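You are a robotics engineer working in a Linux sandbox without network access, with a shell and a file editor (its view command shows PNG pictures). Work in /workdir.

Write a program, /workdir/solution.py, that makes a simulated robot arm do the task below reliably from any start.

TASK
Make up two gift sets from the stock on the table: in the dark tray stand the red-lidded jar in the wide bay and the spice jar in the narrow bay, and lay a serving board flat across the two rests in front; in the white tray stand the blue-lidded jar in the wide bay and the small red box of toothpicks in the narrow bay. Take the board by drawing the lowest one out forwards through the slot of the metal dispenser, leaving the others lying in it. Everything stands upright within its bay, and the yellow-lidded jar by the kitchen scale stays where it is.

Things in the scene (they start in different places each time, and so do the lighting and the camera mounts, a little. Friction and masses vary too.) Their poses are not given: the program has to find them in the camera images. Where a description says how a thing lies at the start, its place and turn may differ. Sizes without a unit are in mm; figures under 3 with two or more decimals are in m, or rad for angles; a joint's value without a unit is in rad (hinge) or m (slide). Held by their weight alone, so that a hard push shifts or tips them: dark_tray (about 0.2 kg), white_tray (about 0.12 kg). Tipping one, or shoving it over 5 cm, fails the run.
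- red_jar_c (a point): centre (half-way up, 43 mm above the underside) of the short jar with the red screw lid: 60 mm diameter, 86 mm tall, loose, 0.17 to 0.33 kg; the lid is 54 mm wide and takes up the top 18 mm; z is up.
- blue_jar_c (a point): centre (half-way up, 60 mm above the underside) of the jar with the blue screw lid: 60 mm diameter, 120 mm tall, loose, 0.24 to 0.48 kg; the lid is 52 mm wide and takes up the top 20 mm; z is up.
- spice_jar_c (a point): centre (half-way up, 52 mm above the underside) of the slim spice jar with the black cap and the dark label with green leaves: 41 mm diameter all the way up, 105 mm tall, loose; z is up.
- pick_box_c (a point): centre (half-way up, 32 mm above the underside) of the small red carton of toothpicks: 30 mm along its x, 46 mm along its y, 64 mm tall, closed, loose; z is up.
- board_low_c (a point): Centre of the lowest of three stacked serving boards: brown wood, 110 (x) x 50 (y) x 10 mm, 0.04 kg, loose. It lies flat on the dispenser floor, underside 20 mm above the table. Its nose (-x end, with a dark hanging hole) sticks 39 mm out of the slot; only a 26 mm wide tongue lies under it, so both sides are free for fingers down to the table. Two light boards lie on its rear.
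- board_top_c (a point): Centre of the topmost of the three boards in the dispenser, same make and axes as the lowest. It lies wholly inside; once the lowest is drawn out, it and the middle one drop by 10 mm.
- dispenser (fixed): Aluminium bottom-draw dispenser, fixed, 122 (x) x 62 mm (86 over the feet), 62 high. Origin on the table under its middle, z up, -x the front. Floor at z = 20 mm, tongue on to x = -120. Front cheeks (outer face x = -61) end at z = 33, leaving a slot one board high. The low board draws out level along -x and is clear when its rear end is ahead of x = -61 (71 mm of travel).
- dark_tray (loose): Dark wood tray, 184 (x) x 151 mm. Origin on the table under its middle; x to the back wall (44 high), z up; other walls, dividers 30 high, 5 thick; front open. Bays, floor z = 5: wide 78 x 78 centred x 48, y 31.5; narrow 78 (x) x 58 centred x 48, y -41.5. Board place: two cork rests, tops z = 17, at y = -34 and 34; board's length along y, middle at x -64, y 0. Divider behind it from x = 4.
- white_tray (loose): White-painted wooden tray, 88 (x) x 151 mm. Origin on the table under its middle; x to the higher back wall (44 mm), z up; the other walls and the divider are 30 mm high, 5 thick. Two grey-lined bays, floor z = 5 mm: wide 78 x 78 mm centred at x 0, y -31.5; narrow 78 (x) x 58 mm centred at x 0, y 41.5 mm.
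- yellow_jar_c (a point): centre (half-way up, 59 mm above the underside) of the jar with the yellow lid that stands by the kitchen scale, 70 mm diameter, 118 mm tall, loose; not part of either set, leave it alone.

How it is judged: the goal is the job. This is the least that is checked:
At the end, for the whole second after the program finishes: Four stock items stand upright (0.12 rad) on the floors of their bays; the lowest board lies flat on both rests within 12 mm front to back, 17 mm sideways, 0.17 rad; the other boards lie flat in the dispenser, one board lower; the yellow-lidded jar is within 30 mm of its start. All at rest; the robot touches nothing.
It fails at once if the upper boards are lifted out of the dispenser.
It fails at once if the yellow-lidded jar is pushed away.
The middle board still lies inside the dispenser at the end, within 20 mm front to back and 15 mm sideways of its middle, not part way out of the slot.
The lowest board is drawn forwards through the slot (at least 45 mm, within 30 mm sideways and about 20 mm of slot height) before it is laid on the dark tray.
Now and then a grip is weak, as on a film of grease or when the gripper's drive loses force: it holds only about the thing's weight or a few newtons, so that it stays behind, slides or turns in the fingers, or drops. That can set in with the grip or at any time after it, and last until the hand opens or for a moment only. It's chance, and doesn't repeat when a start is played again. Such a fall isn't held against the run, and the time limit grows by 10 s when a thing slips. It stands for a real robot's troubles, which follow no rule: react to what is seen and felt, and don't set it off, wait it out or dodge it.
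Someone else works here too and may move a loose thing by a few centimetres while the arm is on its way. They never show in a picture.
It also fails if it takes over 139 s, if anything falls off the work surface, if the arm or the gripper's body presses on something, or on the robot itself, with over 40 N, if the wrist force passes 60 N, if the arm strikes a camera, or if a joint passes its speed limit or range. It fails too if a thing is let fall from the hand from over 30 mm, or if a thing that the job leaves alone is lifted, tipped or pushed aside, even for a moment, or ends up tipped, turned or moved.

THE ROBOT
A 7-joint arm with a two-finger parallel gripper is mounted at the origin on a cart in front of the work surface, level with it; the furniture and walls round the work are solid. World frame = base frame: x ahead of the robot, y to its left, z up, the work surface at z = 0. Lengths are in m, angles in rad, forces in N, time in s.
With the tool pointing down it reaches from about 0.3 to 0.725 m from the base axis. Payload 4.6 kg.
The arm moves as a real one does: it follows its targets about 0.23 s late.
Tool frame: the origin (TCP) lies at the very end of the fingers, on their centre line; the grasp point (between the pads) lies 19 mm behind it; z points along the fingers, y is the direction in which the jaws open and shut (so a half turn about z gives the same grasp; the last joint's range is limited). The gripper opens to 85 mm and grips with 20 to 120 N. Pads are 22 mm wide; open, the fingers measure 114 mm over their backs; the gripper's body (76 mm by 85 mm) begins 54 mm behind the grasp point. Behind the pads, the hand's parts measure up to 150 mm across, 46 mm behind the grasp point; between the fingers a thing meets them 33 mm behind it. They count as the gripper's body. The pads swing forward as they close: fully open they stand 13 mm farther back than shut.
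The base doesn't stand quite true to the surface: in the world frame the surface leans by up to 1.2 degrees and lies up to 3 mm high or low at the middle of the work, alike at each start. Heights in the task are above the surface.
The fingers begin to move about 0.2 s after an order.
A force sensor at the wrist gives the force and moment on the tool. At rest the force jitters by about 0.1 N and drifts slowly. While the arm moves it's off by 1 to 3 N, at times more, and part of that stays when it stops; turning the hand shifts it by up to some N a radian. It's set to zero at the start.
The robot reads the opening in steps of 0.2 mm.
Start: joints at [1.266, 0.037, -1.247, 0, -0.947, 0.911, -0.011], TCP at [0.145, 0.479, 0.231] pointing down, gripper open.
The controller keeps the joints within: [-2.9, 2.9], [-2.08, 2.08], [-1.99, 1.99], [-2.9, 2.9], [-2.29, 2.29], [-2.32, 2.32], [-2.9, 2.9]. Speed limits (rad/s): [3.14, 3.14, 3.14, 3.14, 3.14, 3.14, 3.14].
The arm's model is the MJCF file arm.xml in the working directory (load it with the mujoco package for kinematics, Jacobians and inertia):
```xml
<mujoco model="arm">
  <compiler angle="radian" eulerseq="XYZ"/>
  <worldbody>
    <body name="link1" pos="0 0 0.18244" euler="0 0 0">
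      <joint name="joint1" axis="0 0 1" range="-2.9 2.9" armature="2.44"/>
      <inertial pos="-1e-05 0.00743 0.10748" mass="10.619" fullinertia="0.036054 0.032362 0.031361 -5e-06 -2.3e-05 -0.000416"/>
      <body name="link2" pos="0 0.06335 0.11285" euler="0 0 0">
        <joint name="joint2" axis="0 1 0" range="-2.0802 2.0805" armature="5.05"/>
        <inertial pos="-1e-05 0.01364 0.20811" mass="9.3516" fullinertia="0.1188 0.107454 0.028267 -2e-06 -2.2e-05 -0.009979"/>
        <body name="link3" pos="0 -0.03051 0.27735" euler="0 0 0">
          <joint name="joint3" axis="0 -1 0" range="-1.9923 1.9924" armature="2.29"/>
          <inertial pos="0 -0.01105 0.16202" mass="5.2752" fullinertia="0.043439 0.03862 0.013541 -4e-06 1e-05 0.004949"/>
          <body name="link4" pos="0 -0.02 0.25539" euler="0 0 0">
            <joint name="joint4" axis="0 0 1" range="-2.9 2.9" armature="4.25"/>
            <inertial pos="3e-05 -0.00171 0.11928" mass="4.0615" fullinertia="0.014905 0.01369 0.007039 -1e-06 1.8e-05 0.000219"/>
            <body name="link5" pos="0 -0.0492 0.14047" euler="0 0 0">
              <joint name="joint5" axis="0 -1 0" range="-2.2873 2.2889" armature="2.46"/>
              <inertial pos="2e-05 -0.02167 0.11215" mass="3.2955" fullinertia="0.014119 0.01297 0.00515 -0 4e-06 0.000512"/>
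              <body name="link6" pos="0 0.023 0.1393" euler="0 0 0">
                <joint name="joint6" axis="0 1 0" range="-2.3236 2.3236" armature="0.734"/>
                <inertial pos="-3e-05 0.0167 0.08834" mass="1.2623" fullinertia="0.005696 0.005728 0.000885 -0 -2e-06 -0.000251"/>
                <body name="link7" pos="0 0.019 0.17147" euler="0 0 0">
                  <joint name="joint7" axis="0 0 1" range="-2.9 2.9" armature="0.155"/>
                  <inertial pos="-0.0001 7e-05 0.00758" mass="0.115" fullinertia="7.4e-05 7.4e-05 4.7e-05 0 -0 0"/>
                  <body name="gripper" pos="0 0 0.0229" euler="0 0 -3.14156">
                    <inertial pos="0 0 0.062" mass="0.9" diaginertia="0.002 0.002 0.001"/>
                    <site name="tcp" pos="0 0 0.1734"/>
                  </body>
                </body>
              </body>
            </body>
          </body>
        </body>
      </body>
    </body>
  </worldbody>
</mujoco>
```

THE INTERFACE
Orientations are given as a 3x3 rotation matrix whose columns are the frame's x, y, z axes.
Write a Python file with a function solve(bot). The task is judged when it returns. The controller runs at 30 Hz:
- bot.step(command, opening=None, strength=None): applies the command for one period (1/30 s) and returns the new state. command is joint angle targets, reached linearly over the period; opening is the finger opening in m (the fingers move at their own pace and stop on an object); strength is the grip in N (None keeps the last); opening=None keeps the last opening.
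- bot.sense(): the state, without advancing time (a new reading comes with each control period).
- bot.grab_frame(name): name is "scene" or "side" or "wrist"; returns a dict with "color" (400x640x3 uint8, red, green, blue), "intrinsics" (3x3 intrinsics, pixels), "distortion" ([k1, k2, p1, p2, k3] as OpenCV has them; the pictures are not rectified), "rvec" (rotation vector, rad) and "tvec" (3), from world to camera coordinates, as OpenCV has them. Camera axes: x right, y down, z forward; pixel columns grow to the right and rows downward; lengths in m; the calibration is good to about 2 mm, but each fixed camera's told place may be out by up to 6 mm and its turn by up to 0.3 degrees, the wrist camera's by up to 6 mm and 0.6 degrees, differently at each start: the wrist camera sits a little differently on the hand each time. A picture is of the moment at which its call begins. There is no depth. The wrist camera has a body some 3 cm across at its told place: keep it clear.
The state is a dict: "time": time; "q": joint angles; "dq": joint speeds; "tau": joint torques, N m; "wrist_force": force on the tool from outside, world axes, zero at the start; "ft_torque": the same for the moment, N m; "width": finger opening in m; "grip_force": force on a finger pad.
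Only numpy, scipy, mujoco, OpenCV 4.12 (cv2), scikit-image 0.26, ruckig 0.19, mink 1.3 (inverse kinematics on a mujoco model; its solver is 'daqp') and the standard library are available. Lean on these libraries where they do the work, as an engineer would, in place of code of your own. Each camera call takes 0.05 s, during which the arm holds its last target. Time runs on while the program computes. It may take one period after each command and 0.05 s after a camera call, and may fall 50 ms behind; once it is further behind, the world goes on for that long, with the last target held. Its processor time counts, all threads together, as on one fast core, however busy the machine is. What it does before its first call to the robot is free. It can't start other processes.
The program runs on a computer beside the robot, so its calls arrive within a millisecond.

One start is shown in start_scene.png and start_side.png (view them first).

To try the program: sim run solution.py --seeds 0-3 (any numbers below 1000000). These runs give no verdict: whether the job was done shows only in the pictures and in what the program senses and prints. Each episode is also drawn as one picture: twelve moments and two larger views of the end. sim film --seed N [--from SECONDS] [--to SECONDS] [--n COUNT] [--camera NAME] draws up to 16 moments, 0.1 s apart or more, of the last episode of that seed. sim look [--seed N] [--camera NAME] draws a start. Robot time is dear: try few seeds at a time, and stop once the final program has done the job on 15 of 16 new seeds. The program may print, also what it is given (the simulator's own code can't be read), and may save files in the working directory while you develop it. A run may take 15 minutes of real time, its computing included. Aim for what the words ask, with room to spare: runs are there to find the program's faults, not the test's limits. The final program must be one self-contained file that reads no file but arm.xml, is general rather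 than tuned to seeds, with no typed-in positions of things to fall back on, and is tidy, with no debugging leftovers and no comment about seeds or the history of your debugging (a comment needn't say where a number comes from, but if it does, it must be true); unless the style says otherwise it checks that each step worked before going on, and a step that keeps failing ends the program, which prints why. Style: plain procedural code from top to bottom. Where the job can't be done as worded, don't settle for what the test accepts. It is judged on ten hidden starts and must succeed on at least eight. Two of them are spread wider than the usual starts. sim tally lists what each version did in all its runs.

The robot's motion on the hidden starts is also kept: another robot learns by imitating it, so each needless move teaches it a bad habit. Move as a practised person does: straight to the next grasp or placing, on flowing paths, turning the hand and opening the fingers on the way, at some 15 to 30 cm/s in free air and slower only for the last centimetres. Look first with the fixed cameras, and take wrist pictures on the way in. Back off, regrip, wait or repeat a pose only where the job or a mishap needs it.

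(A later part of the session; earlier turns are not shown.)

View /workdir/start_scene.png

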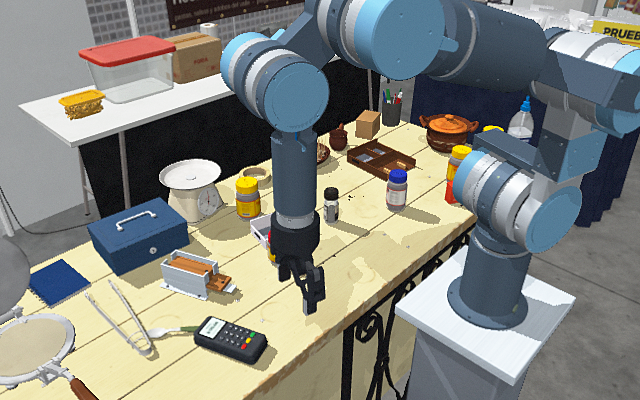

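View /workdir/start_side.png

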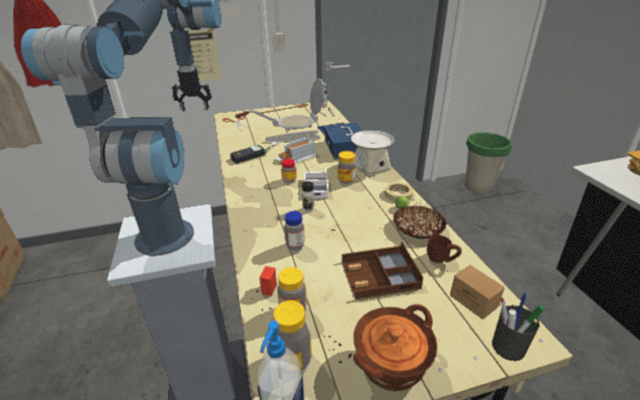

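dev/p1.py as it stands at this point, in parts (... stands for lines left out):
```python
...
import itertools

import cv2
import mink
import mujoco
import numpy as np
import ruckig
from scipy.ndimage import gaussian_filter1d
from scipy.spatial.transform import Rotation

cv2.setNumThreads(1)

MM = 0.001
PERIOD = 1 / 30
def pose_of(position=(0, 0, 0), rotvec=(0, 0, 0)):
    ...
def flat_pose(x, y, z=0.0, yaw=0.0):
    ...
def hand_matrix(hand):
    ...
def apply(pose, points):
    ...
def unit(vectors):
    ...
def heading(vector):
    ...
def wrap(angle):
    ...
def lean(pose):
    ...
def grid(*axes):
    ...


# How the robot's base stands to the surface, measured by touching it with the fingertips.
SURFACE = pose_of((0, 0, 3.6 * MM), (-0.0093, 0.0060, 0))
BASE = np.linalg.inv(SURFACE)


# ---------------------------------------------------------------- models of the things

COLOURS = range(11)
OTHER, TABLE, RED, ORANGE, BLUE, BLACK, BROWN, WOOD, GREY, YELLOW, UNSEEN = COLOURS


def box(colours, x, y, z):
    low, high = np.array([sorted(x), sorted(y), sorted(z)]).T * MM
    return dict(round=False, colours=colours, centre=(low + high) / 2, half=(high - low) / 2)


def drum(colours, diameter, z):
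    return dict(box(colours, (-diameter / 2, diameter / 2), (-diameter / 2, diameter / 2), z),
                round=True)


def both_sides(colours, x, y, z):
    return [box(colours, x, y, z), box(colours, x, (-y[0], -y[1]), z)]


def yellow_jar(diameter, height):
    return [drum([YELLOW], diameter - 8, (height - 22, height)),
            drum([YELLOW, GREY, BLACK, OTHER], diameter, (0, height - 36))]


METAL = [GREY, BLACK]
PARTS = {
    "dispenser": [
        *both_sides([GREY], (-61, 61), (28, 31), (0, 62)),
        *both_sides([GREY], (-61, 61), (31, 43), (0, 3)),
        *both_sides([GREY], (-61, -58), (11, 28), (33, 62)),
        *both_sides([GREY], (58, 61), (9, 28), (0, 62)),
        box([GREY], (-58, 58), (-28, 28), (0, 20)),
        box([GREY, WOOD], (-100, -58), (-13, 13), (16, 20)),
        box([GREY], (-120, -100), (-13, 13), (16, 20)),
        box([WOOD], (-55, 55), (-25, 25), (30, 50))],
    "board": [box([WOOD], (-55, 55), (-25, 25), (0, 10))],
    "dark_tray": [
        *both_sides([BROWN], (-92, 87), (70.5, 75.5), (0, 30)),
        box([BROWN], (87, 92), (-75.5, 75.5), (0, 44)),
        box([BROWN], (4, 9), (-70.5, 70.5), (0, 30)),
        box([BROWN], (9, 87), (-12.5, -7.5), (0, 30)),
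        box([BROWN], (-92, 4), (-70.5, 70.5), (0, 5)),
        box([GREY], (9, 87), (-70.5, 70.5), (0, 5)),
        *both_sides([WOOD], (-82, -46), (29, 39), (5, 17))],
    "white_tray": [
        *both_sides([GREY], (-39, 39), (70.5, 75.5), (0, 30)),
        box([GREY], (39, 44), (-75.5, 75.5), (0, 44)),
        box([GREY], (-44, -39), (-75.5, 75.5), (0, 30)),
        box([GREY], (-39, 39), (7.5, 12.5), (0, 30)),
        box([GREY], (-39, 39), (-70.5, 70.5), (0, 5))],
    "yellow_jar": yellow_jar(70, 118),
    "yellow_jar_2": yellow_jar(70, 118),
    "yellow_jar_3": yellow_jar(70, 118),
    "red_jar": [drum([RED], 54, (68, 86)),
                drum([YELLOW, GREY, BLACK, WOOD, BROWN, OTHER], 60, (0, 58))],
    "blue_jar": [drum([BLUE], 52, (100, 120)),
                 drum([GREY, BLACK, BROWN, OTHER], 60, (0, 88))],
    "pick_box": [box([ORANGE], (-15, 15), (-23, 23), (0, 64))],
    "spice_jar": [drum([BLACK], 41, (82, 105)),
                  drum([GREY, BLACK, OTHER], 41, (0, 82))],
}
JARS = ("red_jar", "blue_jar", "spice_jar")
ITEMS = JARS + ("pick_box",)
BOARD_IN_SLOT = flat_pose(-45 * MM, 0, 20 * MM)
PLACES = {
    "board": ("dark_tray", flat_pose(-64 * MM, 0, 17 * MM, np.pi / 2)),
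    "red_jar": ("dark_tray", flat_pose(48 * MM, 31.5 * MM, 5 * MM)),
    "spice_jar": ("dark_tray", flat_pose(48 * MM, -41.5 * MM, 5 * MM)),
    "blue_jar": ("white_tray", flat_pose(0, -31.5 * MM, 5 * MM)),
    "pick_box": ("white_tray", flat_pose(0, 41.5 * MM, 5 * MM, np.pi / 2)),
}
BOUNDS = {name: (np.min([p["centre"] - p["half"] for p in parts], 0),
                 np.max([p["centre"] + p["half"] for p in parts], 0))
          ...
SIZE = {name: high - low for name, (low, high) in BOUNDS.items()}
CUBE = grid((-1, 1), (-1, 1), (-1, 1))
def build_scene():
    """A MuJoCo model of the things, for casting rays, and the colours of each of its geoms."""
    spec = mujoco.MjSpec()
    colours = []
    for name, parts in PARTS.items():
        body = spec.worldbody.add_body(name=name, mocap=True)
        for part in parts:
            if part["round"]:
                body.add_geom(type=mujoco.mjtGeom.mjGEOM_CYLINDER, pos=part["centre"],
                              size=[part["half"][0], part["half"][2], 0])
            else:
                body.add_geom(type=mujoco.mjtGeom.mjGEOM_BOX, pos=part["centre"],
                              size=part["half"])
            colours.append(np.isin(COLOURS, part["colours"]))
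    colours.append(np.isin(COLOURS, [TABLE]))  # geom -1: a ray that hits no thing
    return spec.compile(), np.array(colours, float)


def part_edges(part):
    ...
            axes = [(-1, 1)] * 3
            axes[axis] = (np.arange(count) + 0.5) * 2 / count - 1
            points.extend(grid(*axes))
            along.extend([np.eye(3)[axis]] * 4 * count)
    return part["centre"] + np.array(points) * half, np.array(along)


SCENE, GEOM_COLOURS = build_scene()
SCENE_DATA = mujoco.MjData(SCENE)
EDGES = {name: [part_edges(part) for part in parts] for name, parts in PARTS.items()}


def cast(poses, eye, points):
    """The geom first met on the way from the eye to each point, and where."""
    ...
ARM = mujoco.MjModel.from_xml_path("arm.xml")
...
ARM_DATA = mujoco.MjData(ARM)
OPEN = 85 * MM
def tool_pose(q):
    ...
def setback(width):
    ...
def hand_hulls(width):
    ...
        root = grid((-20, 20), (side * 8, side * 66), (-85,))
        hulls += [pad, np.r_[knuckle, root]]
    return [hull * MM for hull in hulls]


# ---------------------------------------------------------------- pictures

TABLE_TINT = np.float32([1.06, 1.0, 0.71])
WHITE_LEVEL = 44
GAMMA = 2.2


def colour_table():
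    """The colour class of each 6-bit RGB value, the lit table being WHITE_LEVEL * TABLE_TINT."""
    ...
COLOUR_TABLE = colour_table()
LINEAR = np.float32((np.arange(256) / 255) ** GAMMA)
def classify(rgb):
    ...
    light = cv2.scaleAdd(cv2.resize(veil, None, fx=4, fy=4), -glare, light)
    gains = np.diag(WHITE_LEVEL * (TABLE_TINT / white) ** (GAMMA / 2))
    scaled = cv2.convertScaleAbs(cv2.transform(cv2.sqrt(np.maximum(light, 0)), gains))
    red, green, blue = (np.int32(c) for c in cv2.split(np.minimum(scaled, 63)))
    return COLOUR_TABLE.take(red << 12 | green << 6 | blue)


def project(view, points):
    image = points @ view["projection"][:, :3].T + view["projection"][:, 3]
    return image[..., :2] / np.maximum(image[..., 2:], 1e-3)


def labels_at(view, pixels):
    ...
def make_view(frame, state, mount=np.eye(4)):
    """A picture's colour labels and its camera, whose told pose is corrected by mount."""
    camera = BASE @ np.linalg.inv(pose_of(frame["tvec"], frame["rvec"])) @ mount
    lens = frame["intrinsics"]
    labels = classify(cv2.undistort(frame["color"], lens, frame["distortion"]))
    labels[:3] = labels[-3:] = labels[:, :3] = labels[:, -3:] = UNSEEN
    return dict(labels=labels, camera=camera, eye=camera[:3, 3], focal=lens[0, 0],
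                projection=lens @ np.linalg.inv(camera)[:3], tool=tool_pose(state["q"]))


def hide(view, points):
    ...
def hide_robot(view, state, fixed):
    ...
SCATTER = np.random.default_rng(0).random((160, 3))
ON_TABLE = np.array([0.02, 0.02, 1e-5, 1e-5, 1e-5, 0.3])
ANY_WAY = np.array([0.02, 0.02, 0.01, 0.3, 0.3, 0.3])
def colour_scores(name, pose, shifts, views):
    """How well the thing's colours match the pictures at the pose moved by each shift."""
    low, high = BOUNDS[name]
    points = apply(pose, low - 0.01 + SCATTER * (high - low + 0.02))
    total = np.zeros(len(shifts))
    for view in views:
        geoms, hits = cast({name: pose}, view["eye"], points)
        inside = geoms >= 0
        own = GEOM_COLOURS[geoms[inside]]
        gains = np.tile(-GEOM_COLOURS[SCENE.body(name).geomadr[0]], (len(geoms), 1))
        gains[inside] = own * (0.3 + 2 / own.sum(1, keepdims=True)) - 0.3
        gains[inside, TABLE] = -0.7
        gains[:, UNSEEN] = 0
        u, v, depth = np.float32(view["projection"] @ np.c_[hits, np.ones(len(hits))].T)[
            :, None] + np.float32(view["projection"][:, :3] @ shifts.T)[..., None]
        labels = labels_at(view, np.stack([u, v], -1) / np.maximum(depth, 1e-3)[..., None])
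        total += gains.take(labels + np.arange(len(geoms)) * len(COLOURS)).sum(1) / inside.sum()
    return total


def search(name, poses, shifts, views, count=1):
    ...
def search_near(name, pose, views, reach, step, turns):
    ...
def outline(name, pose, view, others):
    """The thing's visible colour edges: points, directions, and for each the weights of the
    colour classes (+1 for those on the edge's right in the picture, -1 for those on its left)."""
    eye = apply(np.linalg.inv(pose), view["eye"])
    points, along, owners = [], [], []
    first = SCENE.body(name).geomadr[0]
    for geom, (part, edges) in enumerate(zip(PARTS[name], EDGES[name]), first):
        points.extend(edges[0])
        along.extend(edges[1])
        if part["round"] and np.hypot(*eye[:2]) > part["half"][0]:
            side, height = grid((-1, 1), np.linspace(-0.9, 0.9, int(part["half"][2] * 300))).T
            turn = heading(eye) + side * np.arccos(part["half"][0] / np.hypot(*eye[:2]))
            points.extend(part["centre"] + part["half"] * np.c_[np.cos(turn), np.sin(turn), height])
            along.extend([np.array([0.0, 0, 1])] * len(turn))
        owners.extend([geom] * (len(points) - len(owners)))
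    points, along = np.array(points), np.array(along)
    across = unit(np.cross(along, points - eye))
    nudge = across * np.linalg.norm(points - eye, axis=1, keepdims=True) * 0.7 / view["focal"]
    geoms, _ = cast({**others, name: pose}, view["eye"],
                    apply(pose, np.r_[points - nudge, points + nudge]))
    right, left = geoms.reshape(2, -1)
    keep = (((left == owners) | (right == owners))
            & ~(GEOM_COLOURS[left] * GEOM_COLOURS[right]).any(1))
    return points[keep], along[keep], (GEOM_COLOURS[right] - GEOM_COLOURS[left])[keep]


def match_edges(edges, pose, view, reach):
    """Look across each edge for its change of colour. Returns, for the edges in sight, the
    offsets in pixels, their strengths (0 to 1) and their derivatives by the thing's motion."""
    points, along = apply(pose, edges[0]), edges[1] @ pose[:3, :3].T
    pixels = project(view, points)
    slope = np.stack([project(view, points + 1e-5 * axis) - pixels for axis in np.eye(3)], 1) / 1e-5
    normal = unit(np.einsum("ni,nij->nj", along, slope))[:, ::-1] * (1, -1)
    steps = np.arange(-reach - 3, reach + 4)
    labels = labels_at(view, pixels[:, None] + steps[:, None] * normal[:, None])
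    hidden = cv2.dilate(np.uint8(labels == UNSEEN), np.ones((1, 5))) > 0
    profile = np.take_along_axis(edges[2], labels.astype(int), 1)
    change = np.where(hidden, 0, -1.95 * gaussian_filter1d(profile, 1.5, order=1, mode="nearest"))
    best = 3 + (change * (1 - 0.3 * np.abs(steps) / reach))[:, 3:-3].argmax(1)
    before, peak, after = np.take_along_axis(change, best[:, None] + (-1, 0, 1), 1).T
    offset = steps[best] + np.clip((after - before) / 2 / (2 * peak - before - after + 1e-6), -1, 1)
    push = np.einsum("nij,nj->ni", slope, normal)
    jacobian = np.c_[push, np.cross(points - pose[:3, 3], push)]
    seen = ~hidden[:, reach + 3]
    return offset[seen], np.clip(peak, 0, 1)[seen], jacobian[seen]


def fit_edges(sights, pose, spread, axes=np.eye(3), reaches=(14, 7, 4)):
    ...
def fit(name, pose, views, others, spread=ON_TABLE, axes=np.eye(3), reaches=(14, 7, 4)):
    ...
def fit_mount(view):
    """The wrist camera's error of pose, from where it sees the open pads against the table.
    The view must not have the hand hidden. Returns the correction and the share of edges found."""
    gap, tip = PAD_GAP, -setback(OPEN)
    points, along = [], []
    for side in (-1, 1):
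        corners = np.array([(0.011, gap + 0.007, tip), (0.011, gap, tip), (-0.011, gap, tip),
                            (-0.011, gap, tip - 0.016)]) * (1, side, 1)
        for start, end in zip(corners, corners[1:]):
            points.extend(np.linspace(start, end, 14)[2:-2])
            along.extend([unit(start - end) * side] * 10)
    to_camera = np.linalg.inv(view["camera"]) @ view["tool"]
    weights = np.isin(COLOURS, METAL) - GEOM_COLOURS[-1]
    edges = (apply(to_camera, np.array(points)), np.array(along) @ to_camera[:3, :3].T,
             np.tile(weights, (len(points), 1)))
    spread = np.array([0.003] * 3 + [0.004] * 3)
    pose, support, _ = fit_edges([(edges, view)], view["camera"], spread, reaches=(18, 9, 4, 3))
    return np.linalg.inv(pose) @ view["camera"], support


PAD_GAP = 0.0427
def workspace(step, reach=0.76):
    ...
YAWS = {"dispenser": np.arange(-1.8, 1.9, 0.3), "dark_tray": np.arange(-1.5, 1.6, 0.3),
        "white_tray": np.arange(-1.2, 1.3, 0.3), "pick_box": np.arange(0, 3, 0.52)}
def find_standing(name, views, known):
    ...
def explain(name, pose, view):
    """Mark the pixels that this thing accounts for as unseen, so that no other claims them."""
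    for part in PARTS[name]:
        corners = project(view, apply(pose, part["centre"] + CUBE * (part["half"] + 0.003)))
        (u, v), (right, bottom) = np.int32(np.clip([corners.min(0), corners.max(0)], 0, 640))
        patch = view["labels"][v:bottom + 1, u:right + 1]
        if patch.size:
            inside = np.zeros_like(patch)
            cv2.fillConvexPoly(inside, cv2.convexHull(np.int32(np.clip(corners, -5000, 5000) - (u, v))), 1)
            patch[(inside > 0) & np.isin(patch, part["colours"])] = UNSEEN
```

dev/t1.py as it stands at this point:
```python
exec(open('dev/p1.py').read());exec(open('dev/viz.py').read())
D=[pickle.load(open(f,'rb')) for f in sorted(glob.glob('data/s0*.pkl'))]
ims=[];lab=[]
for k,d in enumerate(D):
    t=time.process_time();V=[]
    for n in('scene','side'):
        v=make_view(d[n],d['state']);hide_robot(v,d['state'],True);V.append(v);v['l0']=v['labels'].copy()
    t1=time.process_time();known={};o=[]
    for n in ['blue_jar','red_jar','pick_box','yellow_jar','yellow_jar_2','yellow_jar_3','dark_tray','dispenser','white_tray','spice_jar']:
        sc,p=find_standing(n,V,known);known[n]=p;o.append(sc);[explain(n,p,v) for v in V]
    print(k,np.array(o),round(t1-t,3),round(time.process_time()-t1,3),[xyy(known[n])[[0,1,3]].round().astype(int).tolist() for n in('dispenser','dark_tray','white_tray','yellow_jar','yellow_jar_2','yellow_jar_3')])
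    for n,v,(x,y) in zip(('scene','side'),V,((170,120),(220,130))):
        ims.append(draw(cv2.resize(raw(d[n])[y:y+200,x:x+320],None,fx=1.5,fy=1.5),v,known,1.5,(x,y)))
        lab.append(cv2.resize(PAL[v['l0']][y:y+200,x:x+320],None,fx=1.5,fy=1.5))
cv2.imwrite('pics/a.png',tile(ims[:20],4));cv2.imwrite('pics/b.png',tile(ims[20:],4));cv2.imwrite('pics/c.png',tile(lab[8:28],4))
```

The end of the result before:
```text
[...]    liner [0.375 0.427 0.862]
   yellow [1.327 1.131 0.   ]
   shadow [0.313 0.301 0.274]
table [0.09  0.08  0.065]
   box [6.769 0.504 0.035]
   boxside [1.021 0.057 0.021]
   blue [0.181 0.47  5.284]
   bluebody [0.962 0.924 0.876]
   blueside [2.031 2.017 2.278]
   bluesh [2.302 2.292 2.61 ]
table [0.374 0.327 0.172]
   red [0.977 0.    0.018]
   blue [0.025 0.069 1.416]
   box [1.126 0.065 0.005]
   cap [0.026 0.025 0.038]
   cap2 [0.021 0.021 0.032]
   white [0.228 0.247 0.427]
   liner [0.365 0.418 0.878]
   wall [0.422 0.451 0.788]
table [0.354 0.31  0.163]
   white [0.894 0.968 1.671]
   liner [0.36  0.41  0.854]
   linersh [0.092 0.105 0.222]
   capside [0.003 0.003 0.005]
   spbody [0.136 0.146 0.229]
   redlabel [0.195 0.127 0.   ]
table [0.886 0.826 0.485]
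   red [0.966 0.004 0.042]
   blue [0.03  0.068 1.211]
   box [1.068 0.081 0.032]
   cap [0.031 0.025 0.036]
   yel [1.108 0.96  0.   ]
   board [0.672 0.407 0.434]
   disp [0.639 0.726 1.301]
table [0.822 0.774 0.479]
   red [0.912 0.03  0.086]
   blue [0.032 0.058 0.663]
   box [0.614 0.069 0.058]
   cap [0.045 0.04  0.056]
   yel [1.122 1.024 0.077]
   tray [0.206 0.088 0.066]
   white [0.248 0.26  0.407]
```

```bash
cd /workdir; python - <<'E'
s=open('dev/p1.py').read()
def sub(a,b,new):
    global s
    i=s.index(a);j=s.index(b,i);s=s[:i]+new+s[j:]
s=s.replace("from scipy.ndimage import gaussian_filter1d","from scipy.ndimage import gaussian_filter, gaussian_filter1d")
sub("# ---------------------------------------------------------------- models of the things","def box(",'''# ---------------------------------------------------------------- colours

# Linear RGB of each material as a share of the table's; a finish is a mix of materials.
MATERIALS = {
    "table": (1, 1, 1), "red": (0.98, 0.004, 0.025), "orange": (1.12, 0.07, 0.012),
    "blue": (0.028, 0.068, 1.3), "black": (0.025, 0.025, 0.04), "brown": (0.26, 0.093, 0.05),
    "wood": (0.8, 0.39, 0.13), "cork": (0.88, 0.55, 0.33), "metal": (0.96, 1.12, 2.1),
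    "white": (0.92, 1.0, 1.7), "grey": (0.37, 0.42, 0.87), "yellow": (1.25, 1.05, 0.01),
    "glass": (0.55, 0.55, 0.8), "label": (0.8, 0.55, 0.02)}
FINISHES = {name: [name] for name in MATERIALS} | {
    "hand": ["black", "grey"], "tongue": ["metal", "wood"], "labelled": ["label", "glass"],
    "herbs": ["glass", "white", "grey", "black"]}
GAMMA = 2.2
LINEAR = np.float32((np.arange(256) / 255) ** GAMMA)
LEVELS, TABLE_LEVEL = 40, 26
UNSEEN = LEVELS ** 3


def colour_codes(relative):
    """One number for each pixel of a picture in linear RGB relative to the lit table."""
    levels = cv2.convertScaleAbs(cv2.sqrt(np.maximum(relative, 0)), alpha=TABLE_LEVEL)
    red, green, blue = (np.uint16(c) for c in cv2.split(np.minimum(levels, LEVELS - 1)))
    return (red * LEVELS + green) * LEVELS + blue


def colour_likelihood(material, count=200000):
    """How often a material shows each colour code, over shading, haze, exposure and noise."""
    rng = np.random.default_rng(0)
    size = (count, 1)
    shade = np.where(rng.random(size) < 0.4, rng.normal(0.97, 0.1, size),
                     np.exp(rng.uniform(np.log(0.16), np.log(1.25), size)))
    if material == "table":
        shade = np.where(rng.random(size) < 0.6, rng.normal(0.95, 0.1, size),
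                         np.maximum(shade, rng.uniform(0.25, 0.4, size)))
    colour = shade * MATERIALS[material] * rng.normal(1, (0.03, 0.02, 0.06), (count, 3))
    haze = np.minimum(rng.exponential(0.06, size), 0.35) * (rng.random(size) < 0.7)
    colour += haze * (rng.normal(1, (0.06, 0.02, 0.15), (count, 3)) - colour)
    white = rng.uniform(0.3, 0.95, size) * (1.1, 1, 0.56)
    shown = np.abs(colour * white) ** (1 / GAMMA) + rng.normal(0, 0.008, (count, 3))
    codes = colour_codes(np.float32(np.clip(shown, 0, 1) ** GAMMA / white)[None])
    counts = np.bincount(codes.ravel(), minlength=UNSEEN).reshape([LEVELS] * 3)
    return np.append(gaussian_filter(counts / count, 0.5).ravel(), 0)


MATERIAL_LIKELIHOOD = {material: colour_likelihood(material) for material in MATERIALS}
LIKELIHOOD = np.float32([np.mean([MATERIAL_LIKELIHOOD[m] for m in mix], 0)
                         for mix in FINISHES.values()])
FINISH = {name: index for index, name in enumerate(FINISHES)}
BACKGROUND = 0.7 * LIKELIHOOD[FINISH["table"]] + 0.25 * LIKELIHOOD.mean(0) + 0.05 / UNSEEN
EVIDENCE = np.log(0.8 * LIKELIHOOD / BACKGROUND + 0.2)
EVIDENCE[:, UNSEEN] = 0
DISTINCT = np.array([np.minimum(row, LIKELIHOOD).sum(1) < 0.3 for row in LIKELIHOOD])


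# ---------------------------------------------------------------- models of the things

''')
s=s.replace("def box(colours,","def box(finish,").replace("colours=colours","finish=FINISH[finish]").replace("def drum(colours,","def drum(finish,").replace("box(colours,","box(finish,").replace("both_sides(colours,","both_sides(finish,")
sub("def yellow_jar","JARS =",'''YELLOW_JAR = [drum("yellow", 62, (96, 118)), drum("labelled", 70, (0, 82))]
PARTS = {
    "blue_jar": [drum("blue", 52, (100, 120)), drum("glass", 60, (0, 88))],
    "red_jar": [drum("red", 54, (68, 86)), drum("labelled", 60, (0, 58))],
    "pick_box": [box("orange", (-15, 15), (-23, 23), (0, 64))],
    "yellow_jar_1": YELLOW_JAR,
    "yellow_jar_2": YELLOW_JAR,
    "yellow_jar_3": YELLOW_JAR,
    "dark_tray": [
        *both_sides("brown", (-92, 87), (70.5, 75.5), (0, 30)),
        box("brown", (87, 92), (-75.5, 75.5), (0, 44)),
        box("brown", (4, 9), (-70.5, 70.5), (0, 30)),
        box("brown", (9, 87), (-12.5, -7.5), (0, 30)),
        box("brown", (-92, 4), (-70.5, 70.5), (0, 5)),
        box("grey", (9, 87), (-70.5, 70.5), (0, 5)),
        *both_sides("cork", (-82, -46), (29, 39), (5, 17))],
    "dispenser": [
        *both_sides("metal", (-61, 61), (28, 31), (0, 62)),
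        *both_sides("metal", (-61, 61), (31, 43), (0, 3)),
        *both_sides("metal", (-61, -58), (11, 28), (33, 62)),
        *both_sides("metal", (58, 61), (9, 28), (0, 62)),
        box("metal", (-58, 58), (-28, 28), (0, 20)),
        box("tongue", (-100, -58), (-13, 13), (16, 20)),
        box("metal", (-120, -100), (-13, 13), (16, 20)),
        box("wood", (-55, 55), (-25, 25), (30, 50))],
    "white_tray": [
        *both_sides("white", (-39, 39), (70.5, 75.5), (0, 30)),
        box("white", (39, 44), (-75.5, 75.5), (0, 44)),
        box("white", (-44, -39), (-75.5, 75.5), (0, 30)),
        box("white", (-39, 39), (7.5, 12.5), (0, 30)),
        box("grey", (-39, 39), (-70.5, 70.5), (0, 5))],
    "spice_jar": [drum("black", 41, (82, 105)), drum("herbs", 41, (0, 82))],
    "board": [box("wood", (-55, 55), (-25, 25), (0, 10))],
}
''')
s=s.replace("and the colours of each","and the finish of each").replace("    colours = []\n","    finishes = []\n").replace('''colours.append(np.isin(COLOURS, part["colours"]))''','''finishes.append(part["finish"])''').replace("colours.append(np.isin(COLOURS, [TABLE]))",'finishes.append(FINISH["table"])').replace("np.array(colours, float)","np.array(finishes)").replace("SCENE, GEOM_COLOURS","SCENE, GEOM_FINISH")
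sub("TABLE_TINT =","def project",'''def read_colours(rgb):
    """The picture's colour codes, after taking out the lens's glare and the tint of the light."""
    light = cv2.GaussianBlur(cv2.LUT(rgb, LINEAR), (3, 3), 0.5)
    small = cv2.resize(light, None, fx=0.25, fy=0.25, interpolation=cv2.INTER_AREA)
    level = np.percentile(small[..., 1], 92)
    veil = cv2.GaussianBlur(np.maximum(small - 0.2 * level, 1e-4), (0, 0), 8)
    veiled = veil[..., 1] > 0.45 * veil[..., 1].max()
    darkness = (small[veiled, :2] - 0.015 * level) / veil[veiled, :2]
    glare = float(np.clip(np.percentile(darkness.min(1), 0.5), 0, 0.25))
    clear = np.maximum(small - glare * veil, 1e-4).reshape(-1, 3)
    red, blue = clear[:, 0] / clear[:, 1], clear[:, 2] / clear[:, 1]
    is_table = (abs(red - 1.12) < 0.22) & (abs(blue - 0.55) < 0.17) & (clear[:, 1] > 0.2 * level)
    white = level * np.array([1.12, 1, 0.55])
    if is_table.sum() > 100:
        table, exposure = clear[is_table], small[..., 0].ravel()[is_table]
        unclipped = table[exposure <= max(0.93, np.percentile(exposure, 10))]
        white = np.median(unclipped / unclipped[:, 1:2], 0) * np.percentile(table[:, 1], 75)
    light = cv2.scaleAdd(cv2.resize(veil, None, fx=4, fy=4), -glare, light)
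    return colour_codes(cv2.transform(light, np.diag(1 / white)))


''')
s=s.replace("classify(","read_colours(").replace("labels_at","codes_at").replace("labels","codes").replace("colour labels","colour codes")
sub("        inside = geoms >= 0","        u, v, depth",'''        inside = geoms >= 0
        finish = np.where(inside, GEOM_FINISH[geoms], PARTS[name][0]["finish"])
''')
sub("        total += gains","    return total",'''        evidence = EVIDENCE.take(codes + finish * (UNSEEN + 1))
        total += (evidence[:, inside].sum(1)
                  - 0.5 * np.maximum(evidence[:, ~inside], 0).sum(1)) / inside.sum()
''')
sub('''    """The thing's visible colour''',"    eye = apply",'''    """The thing's visible colour edges: points, directions, and the finishes that the picture
    should show to the right and to the left of each."""
''')
sub("    keep = (((left","def match_edges",'''    sides = GEOM_FINISH[np.c_[right, left]]
    keep = ((left == owners) | (right == owners)) & DISTINCT[sides[:, 0], sides[:, 1]]
    return points[keep], along[keep], sides[keep]


''')
s=s.replace("    profile = np.take_along_axis(edges[2], codes.astype(int), 1)\n","""    right, left = LIKELIHOOD[edges[2][:, :1], codes], LIKELIHOOD[edges[2][:, 1:], codes]
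    profile = (right - left) / (right + left + 0.1 * BACKGROUND[codes])
""")
s=s.replace("    weights = np.isin(COLOURS, METAL) - GEOM_COLOURS[-1]\n","").replace("np.tile(weights,",'np.tile((FINISH["hand"], FINISH["table"]),')
s=s.replace('''np.isin(patch, part["colours"])]''','''(EVIDENCE[part["finish"], patch] > 0.7)]''').replace("np.zeros_like(patch)","np.zeros(patch.shape, np.uint8)")
open('dev/p1.py','w').write(s)
s=open('dev/t1.py').read()
s=s.replace("'labels'","'codes'").replace("PAL[v['l0']]","PAL[v['l0']]").replace("'yellow_jar',","'yellow_jar_1',")
open('dev/t1.py','w').write(s)
s=open('dev/viz.py').read().split('\n',1)[1]
s='''_c=np.array([(150,200,150),(0,0,255),(255,0,255),(255,0,0),(0,0,0),(20,60,120),(0,150,255),(120,190,255),(255,255,255),(230,230,230),(150,150,150),(0,255,255),(190,170,220),(0,180,180)],'u1')
_l=LIKELIHOOD[:14].copy();_l[0]*=5
PAL=_c[_l.argmax(0)];PAL[_l.max(0)<1e-6]=(200,200,0);PAL[UNSEEN]=(90,60,90)
'''+s
open('dev/viz.py','w').write(s)
E
time python dev/t1.py
```

View /workdir/pics/a.png

View /workdir/pics/c.png

```text
0 [1.553 2.349 4.855 2.807 0.991 0.934 2.197 3.354 5.033 4.14 ] 0.024 0.349 [[560, 300, 43], [627, 20, -26], [600, -293, 0], [664, 196, 0], [800, 224, 0], [308, -508, 0]]
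1 [2.446 1.857 4.887 1.808 1.463 1.005 4.853 3.342 2.659 3.966] 0.021 0.357 [[480, 407, 34], [567, -327, 9], [673, -20, -9], [704, 180, 0], [340, -408, 0], [800, 216, 0]]
2 [3.101 3.102 4.567 2.426 1.268 1.177 2.603 4.126 4.945 3.433] 0.022 0.346 [[480, 360, 34], [640, 40, -9], [513, -307, -17], [692, 196, 0], [312, -504, 0], [340, -400, 0]]
3 [4.461 2.015 3.212 2.186 1.356 1.229 5.995 2.906 2.46  4.301] 0.02 0.329 [[627, 227, 26], [620, -367, 0], [653, -40, -9], [676, 116, 0], [808, 256, 0], [340, -404, 0]]
4 [3.883 3.743 1.851 2.73  1.457 1.234 2.893 3.767 4.147 4.031] 0.021 0.337 [[547, 333, 34], [640, 87, -17], [587, -360, -9], [644, 236, 0], [336, -412, 0], [800, 216, 0]]
5 [3.089 2.023 2.694 2.138 1.39  1.331 3.908 0.328 2.132 3.597] 0.023 0.35 [[567, 413, 26], [553, -140, -9], [567, 120, -26], [716, 160, 0], [816, 256, 0], [304, -508, 0]]
6 [2.912 2.163 5.892 2.749 1.606 0.766 2.93  4.057 4.339 2.85 ] 0.023 0.319 [[587, 320, 26], [553, 140, -9], [547, -360, -9], [740, 88, 0], [344, -392, 0], [316, -500, 0]]
7 [2.708 1.917 2.376 2.995 2.139 0.823 5.765 1.338 1.703 4.037] 0.021 0.319 [[493, 380, 34], [580, -273, -9], [647, 80, -9], [656, 232, 0], [792, 268, 0], [340, -384, 0]]
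8 [4.898 2.602 2.28  1.56  1.47  0.613 1.576 3.1   3.329 3.414] 0.021 0.324 [[540, 467, 34], [580, 20, 0], [640, -233, 9], [668, 228, 0], [812, 248, 0], [308, -508, 0]]
9 [2.453 3.685 4.947 2.462 1.252 0.937 5.162 1.043 1.156 1.167] 0.021 0.309 [[647, 113, -26], [600, -320, 9], [460, 220, -60], [624, 248, 0], [336, -408, 0], [304, -508, 0]]
10 [4.751 1.659 4.247 1.744 1.455 1.029 2.184 3.312 3.717 3.975] 0.019 0.304 [[487, 367, 26], [600, 33, 9], [593, -307, -9], [688, 168, 0], [312, -520, 0], [804, 224, 0]]
11 [4.206 1.751 1.197 1.6   1.476 0.55  3.063 3.9   5.277 1.946] 0.02 0.322 [[467, 433, 34], [647, 93, -9], [640, -307, -9], [616, 280, 0], [796, 240, 0], [316, -500, 0]]
12 [3.699 1.861 3.619 2.702 1.531 1.285 4.902 3.743 2.341 1.801] 0.019 0.31 [[587, 293, 26], [547, -200, -9], [560, 73, -9], [668, 204, 0], [800, 268, 0], [332, -388, 0]]
13 [2.333 1.543 5.049 2.723 1.815 1.03  5.76  2.656 2.256 4.052] 0.02 0.319 [[507, 287, 34], [553, -320, 9], [620, 93, -9], [652, 248, 0], [340, -408, 0], [304, -516, 0]]
14 [4.636 1.978 4.249 2.443 1.133 1.022 5.584 4.016 2.498 3.339] 0.021 0.321 [[487, 440, 26], [540, -260, -9], [553, 20, -17], [656, 176, 0], [332, -392, 0], [804, 220, 0]]
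15 [3.674 2.148 4.876 2.35  1.478 1.312 2.603 3.348 4.57  2.016] 0.021 0.323 [[520, 473, 34], [660, 80, -26], [613, -267, -9], [656, 224, 0], [308, -508, 0], [792, 228, 0]]
16 [1.918 2.969 4.361 1.991 1.264 0.688 3.137 3.192 4.82  1.992] 0.021 0.332 [[580, 420, 26], [647, 60, 0], [567, -373, 0], [680, 220, 0], [812, 252, 0], [304, -512, 0]]
17 [2.559 3.373 5.01  2.114 1.374 1.195 5.816 1.518 2.817 1.754] 0.02 0.314 [[507, 227, 43], [513, -300, -17], [660, 80, 0], [580, 340, 0], [336, -392, 0], [792, 220, 0]]
18 [2.271 3.298 3.931 2.642 1.681 1.443 5.01  1.802 2.497 4.28 ] 0.019 0.305 [[487, 240, 26], [567, -313, 0], [667, -47, 9], [688, 208, 0], [804, 268, 0], [340, -404, 0]]
19 [2.414 2.863 5.17  2.383 1.059 1.033 5.822 3.632 2.246 4.351] 0.02 0.339 [[480, 413, 34], [607, -327, -17], [613, 100, -9], [640, 256, 0], [340, -404, 0], [808, 228, 0]]

real	0m10.016s
user	0m9.801s
sys	0m0.514s
```

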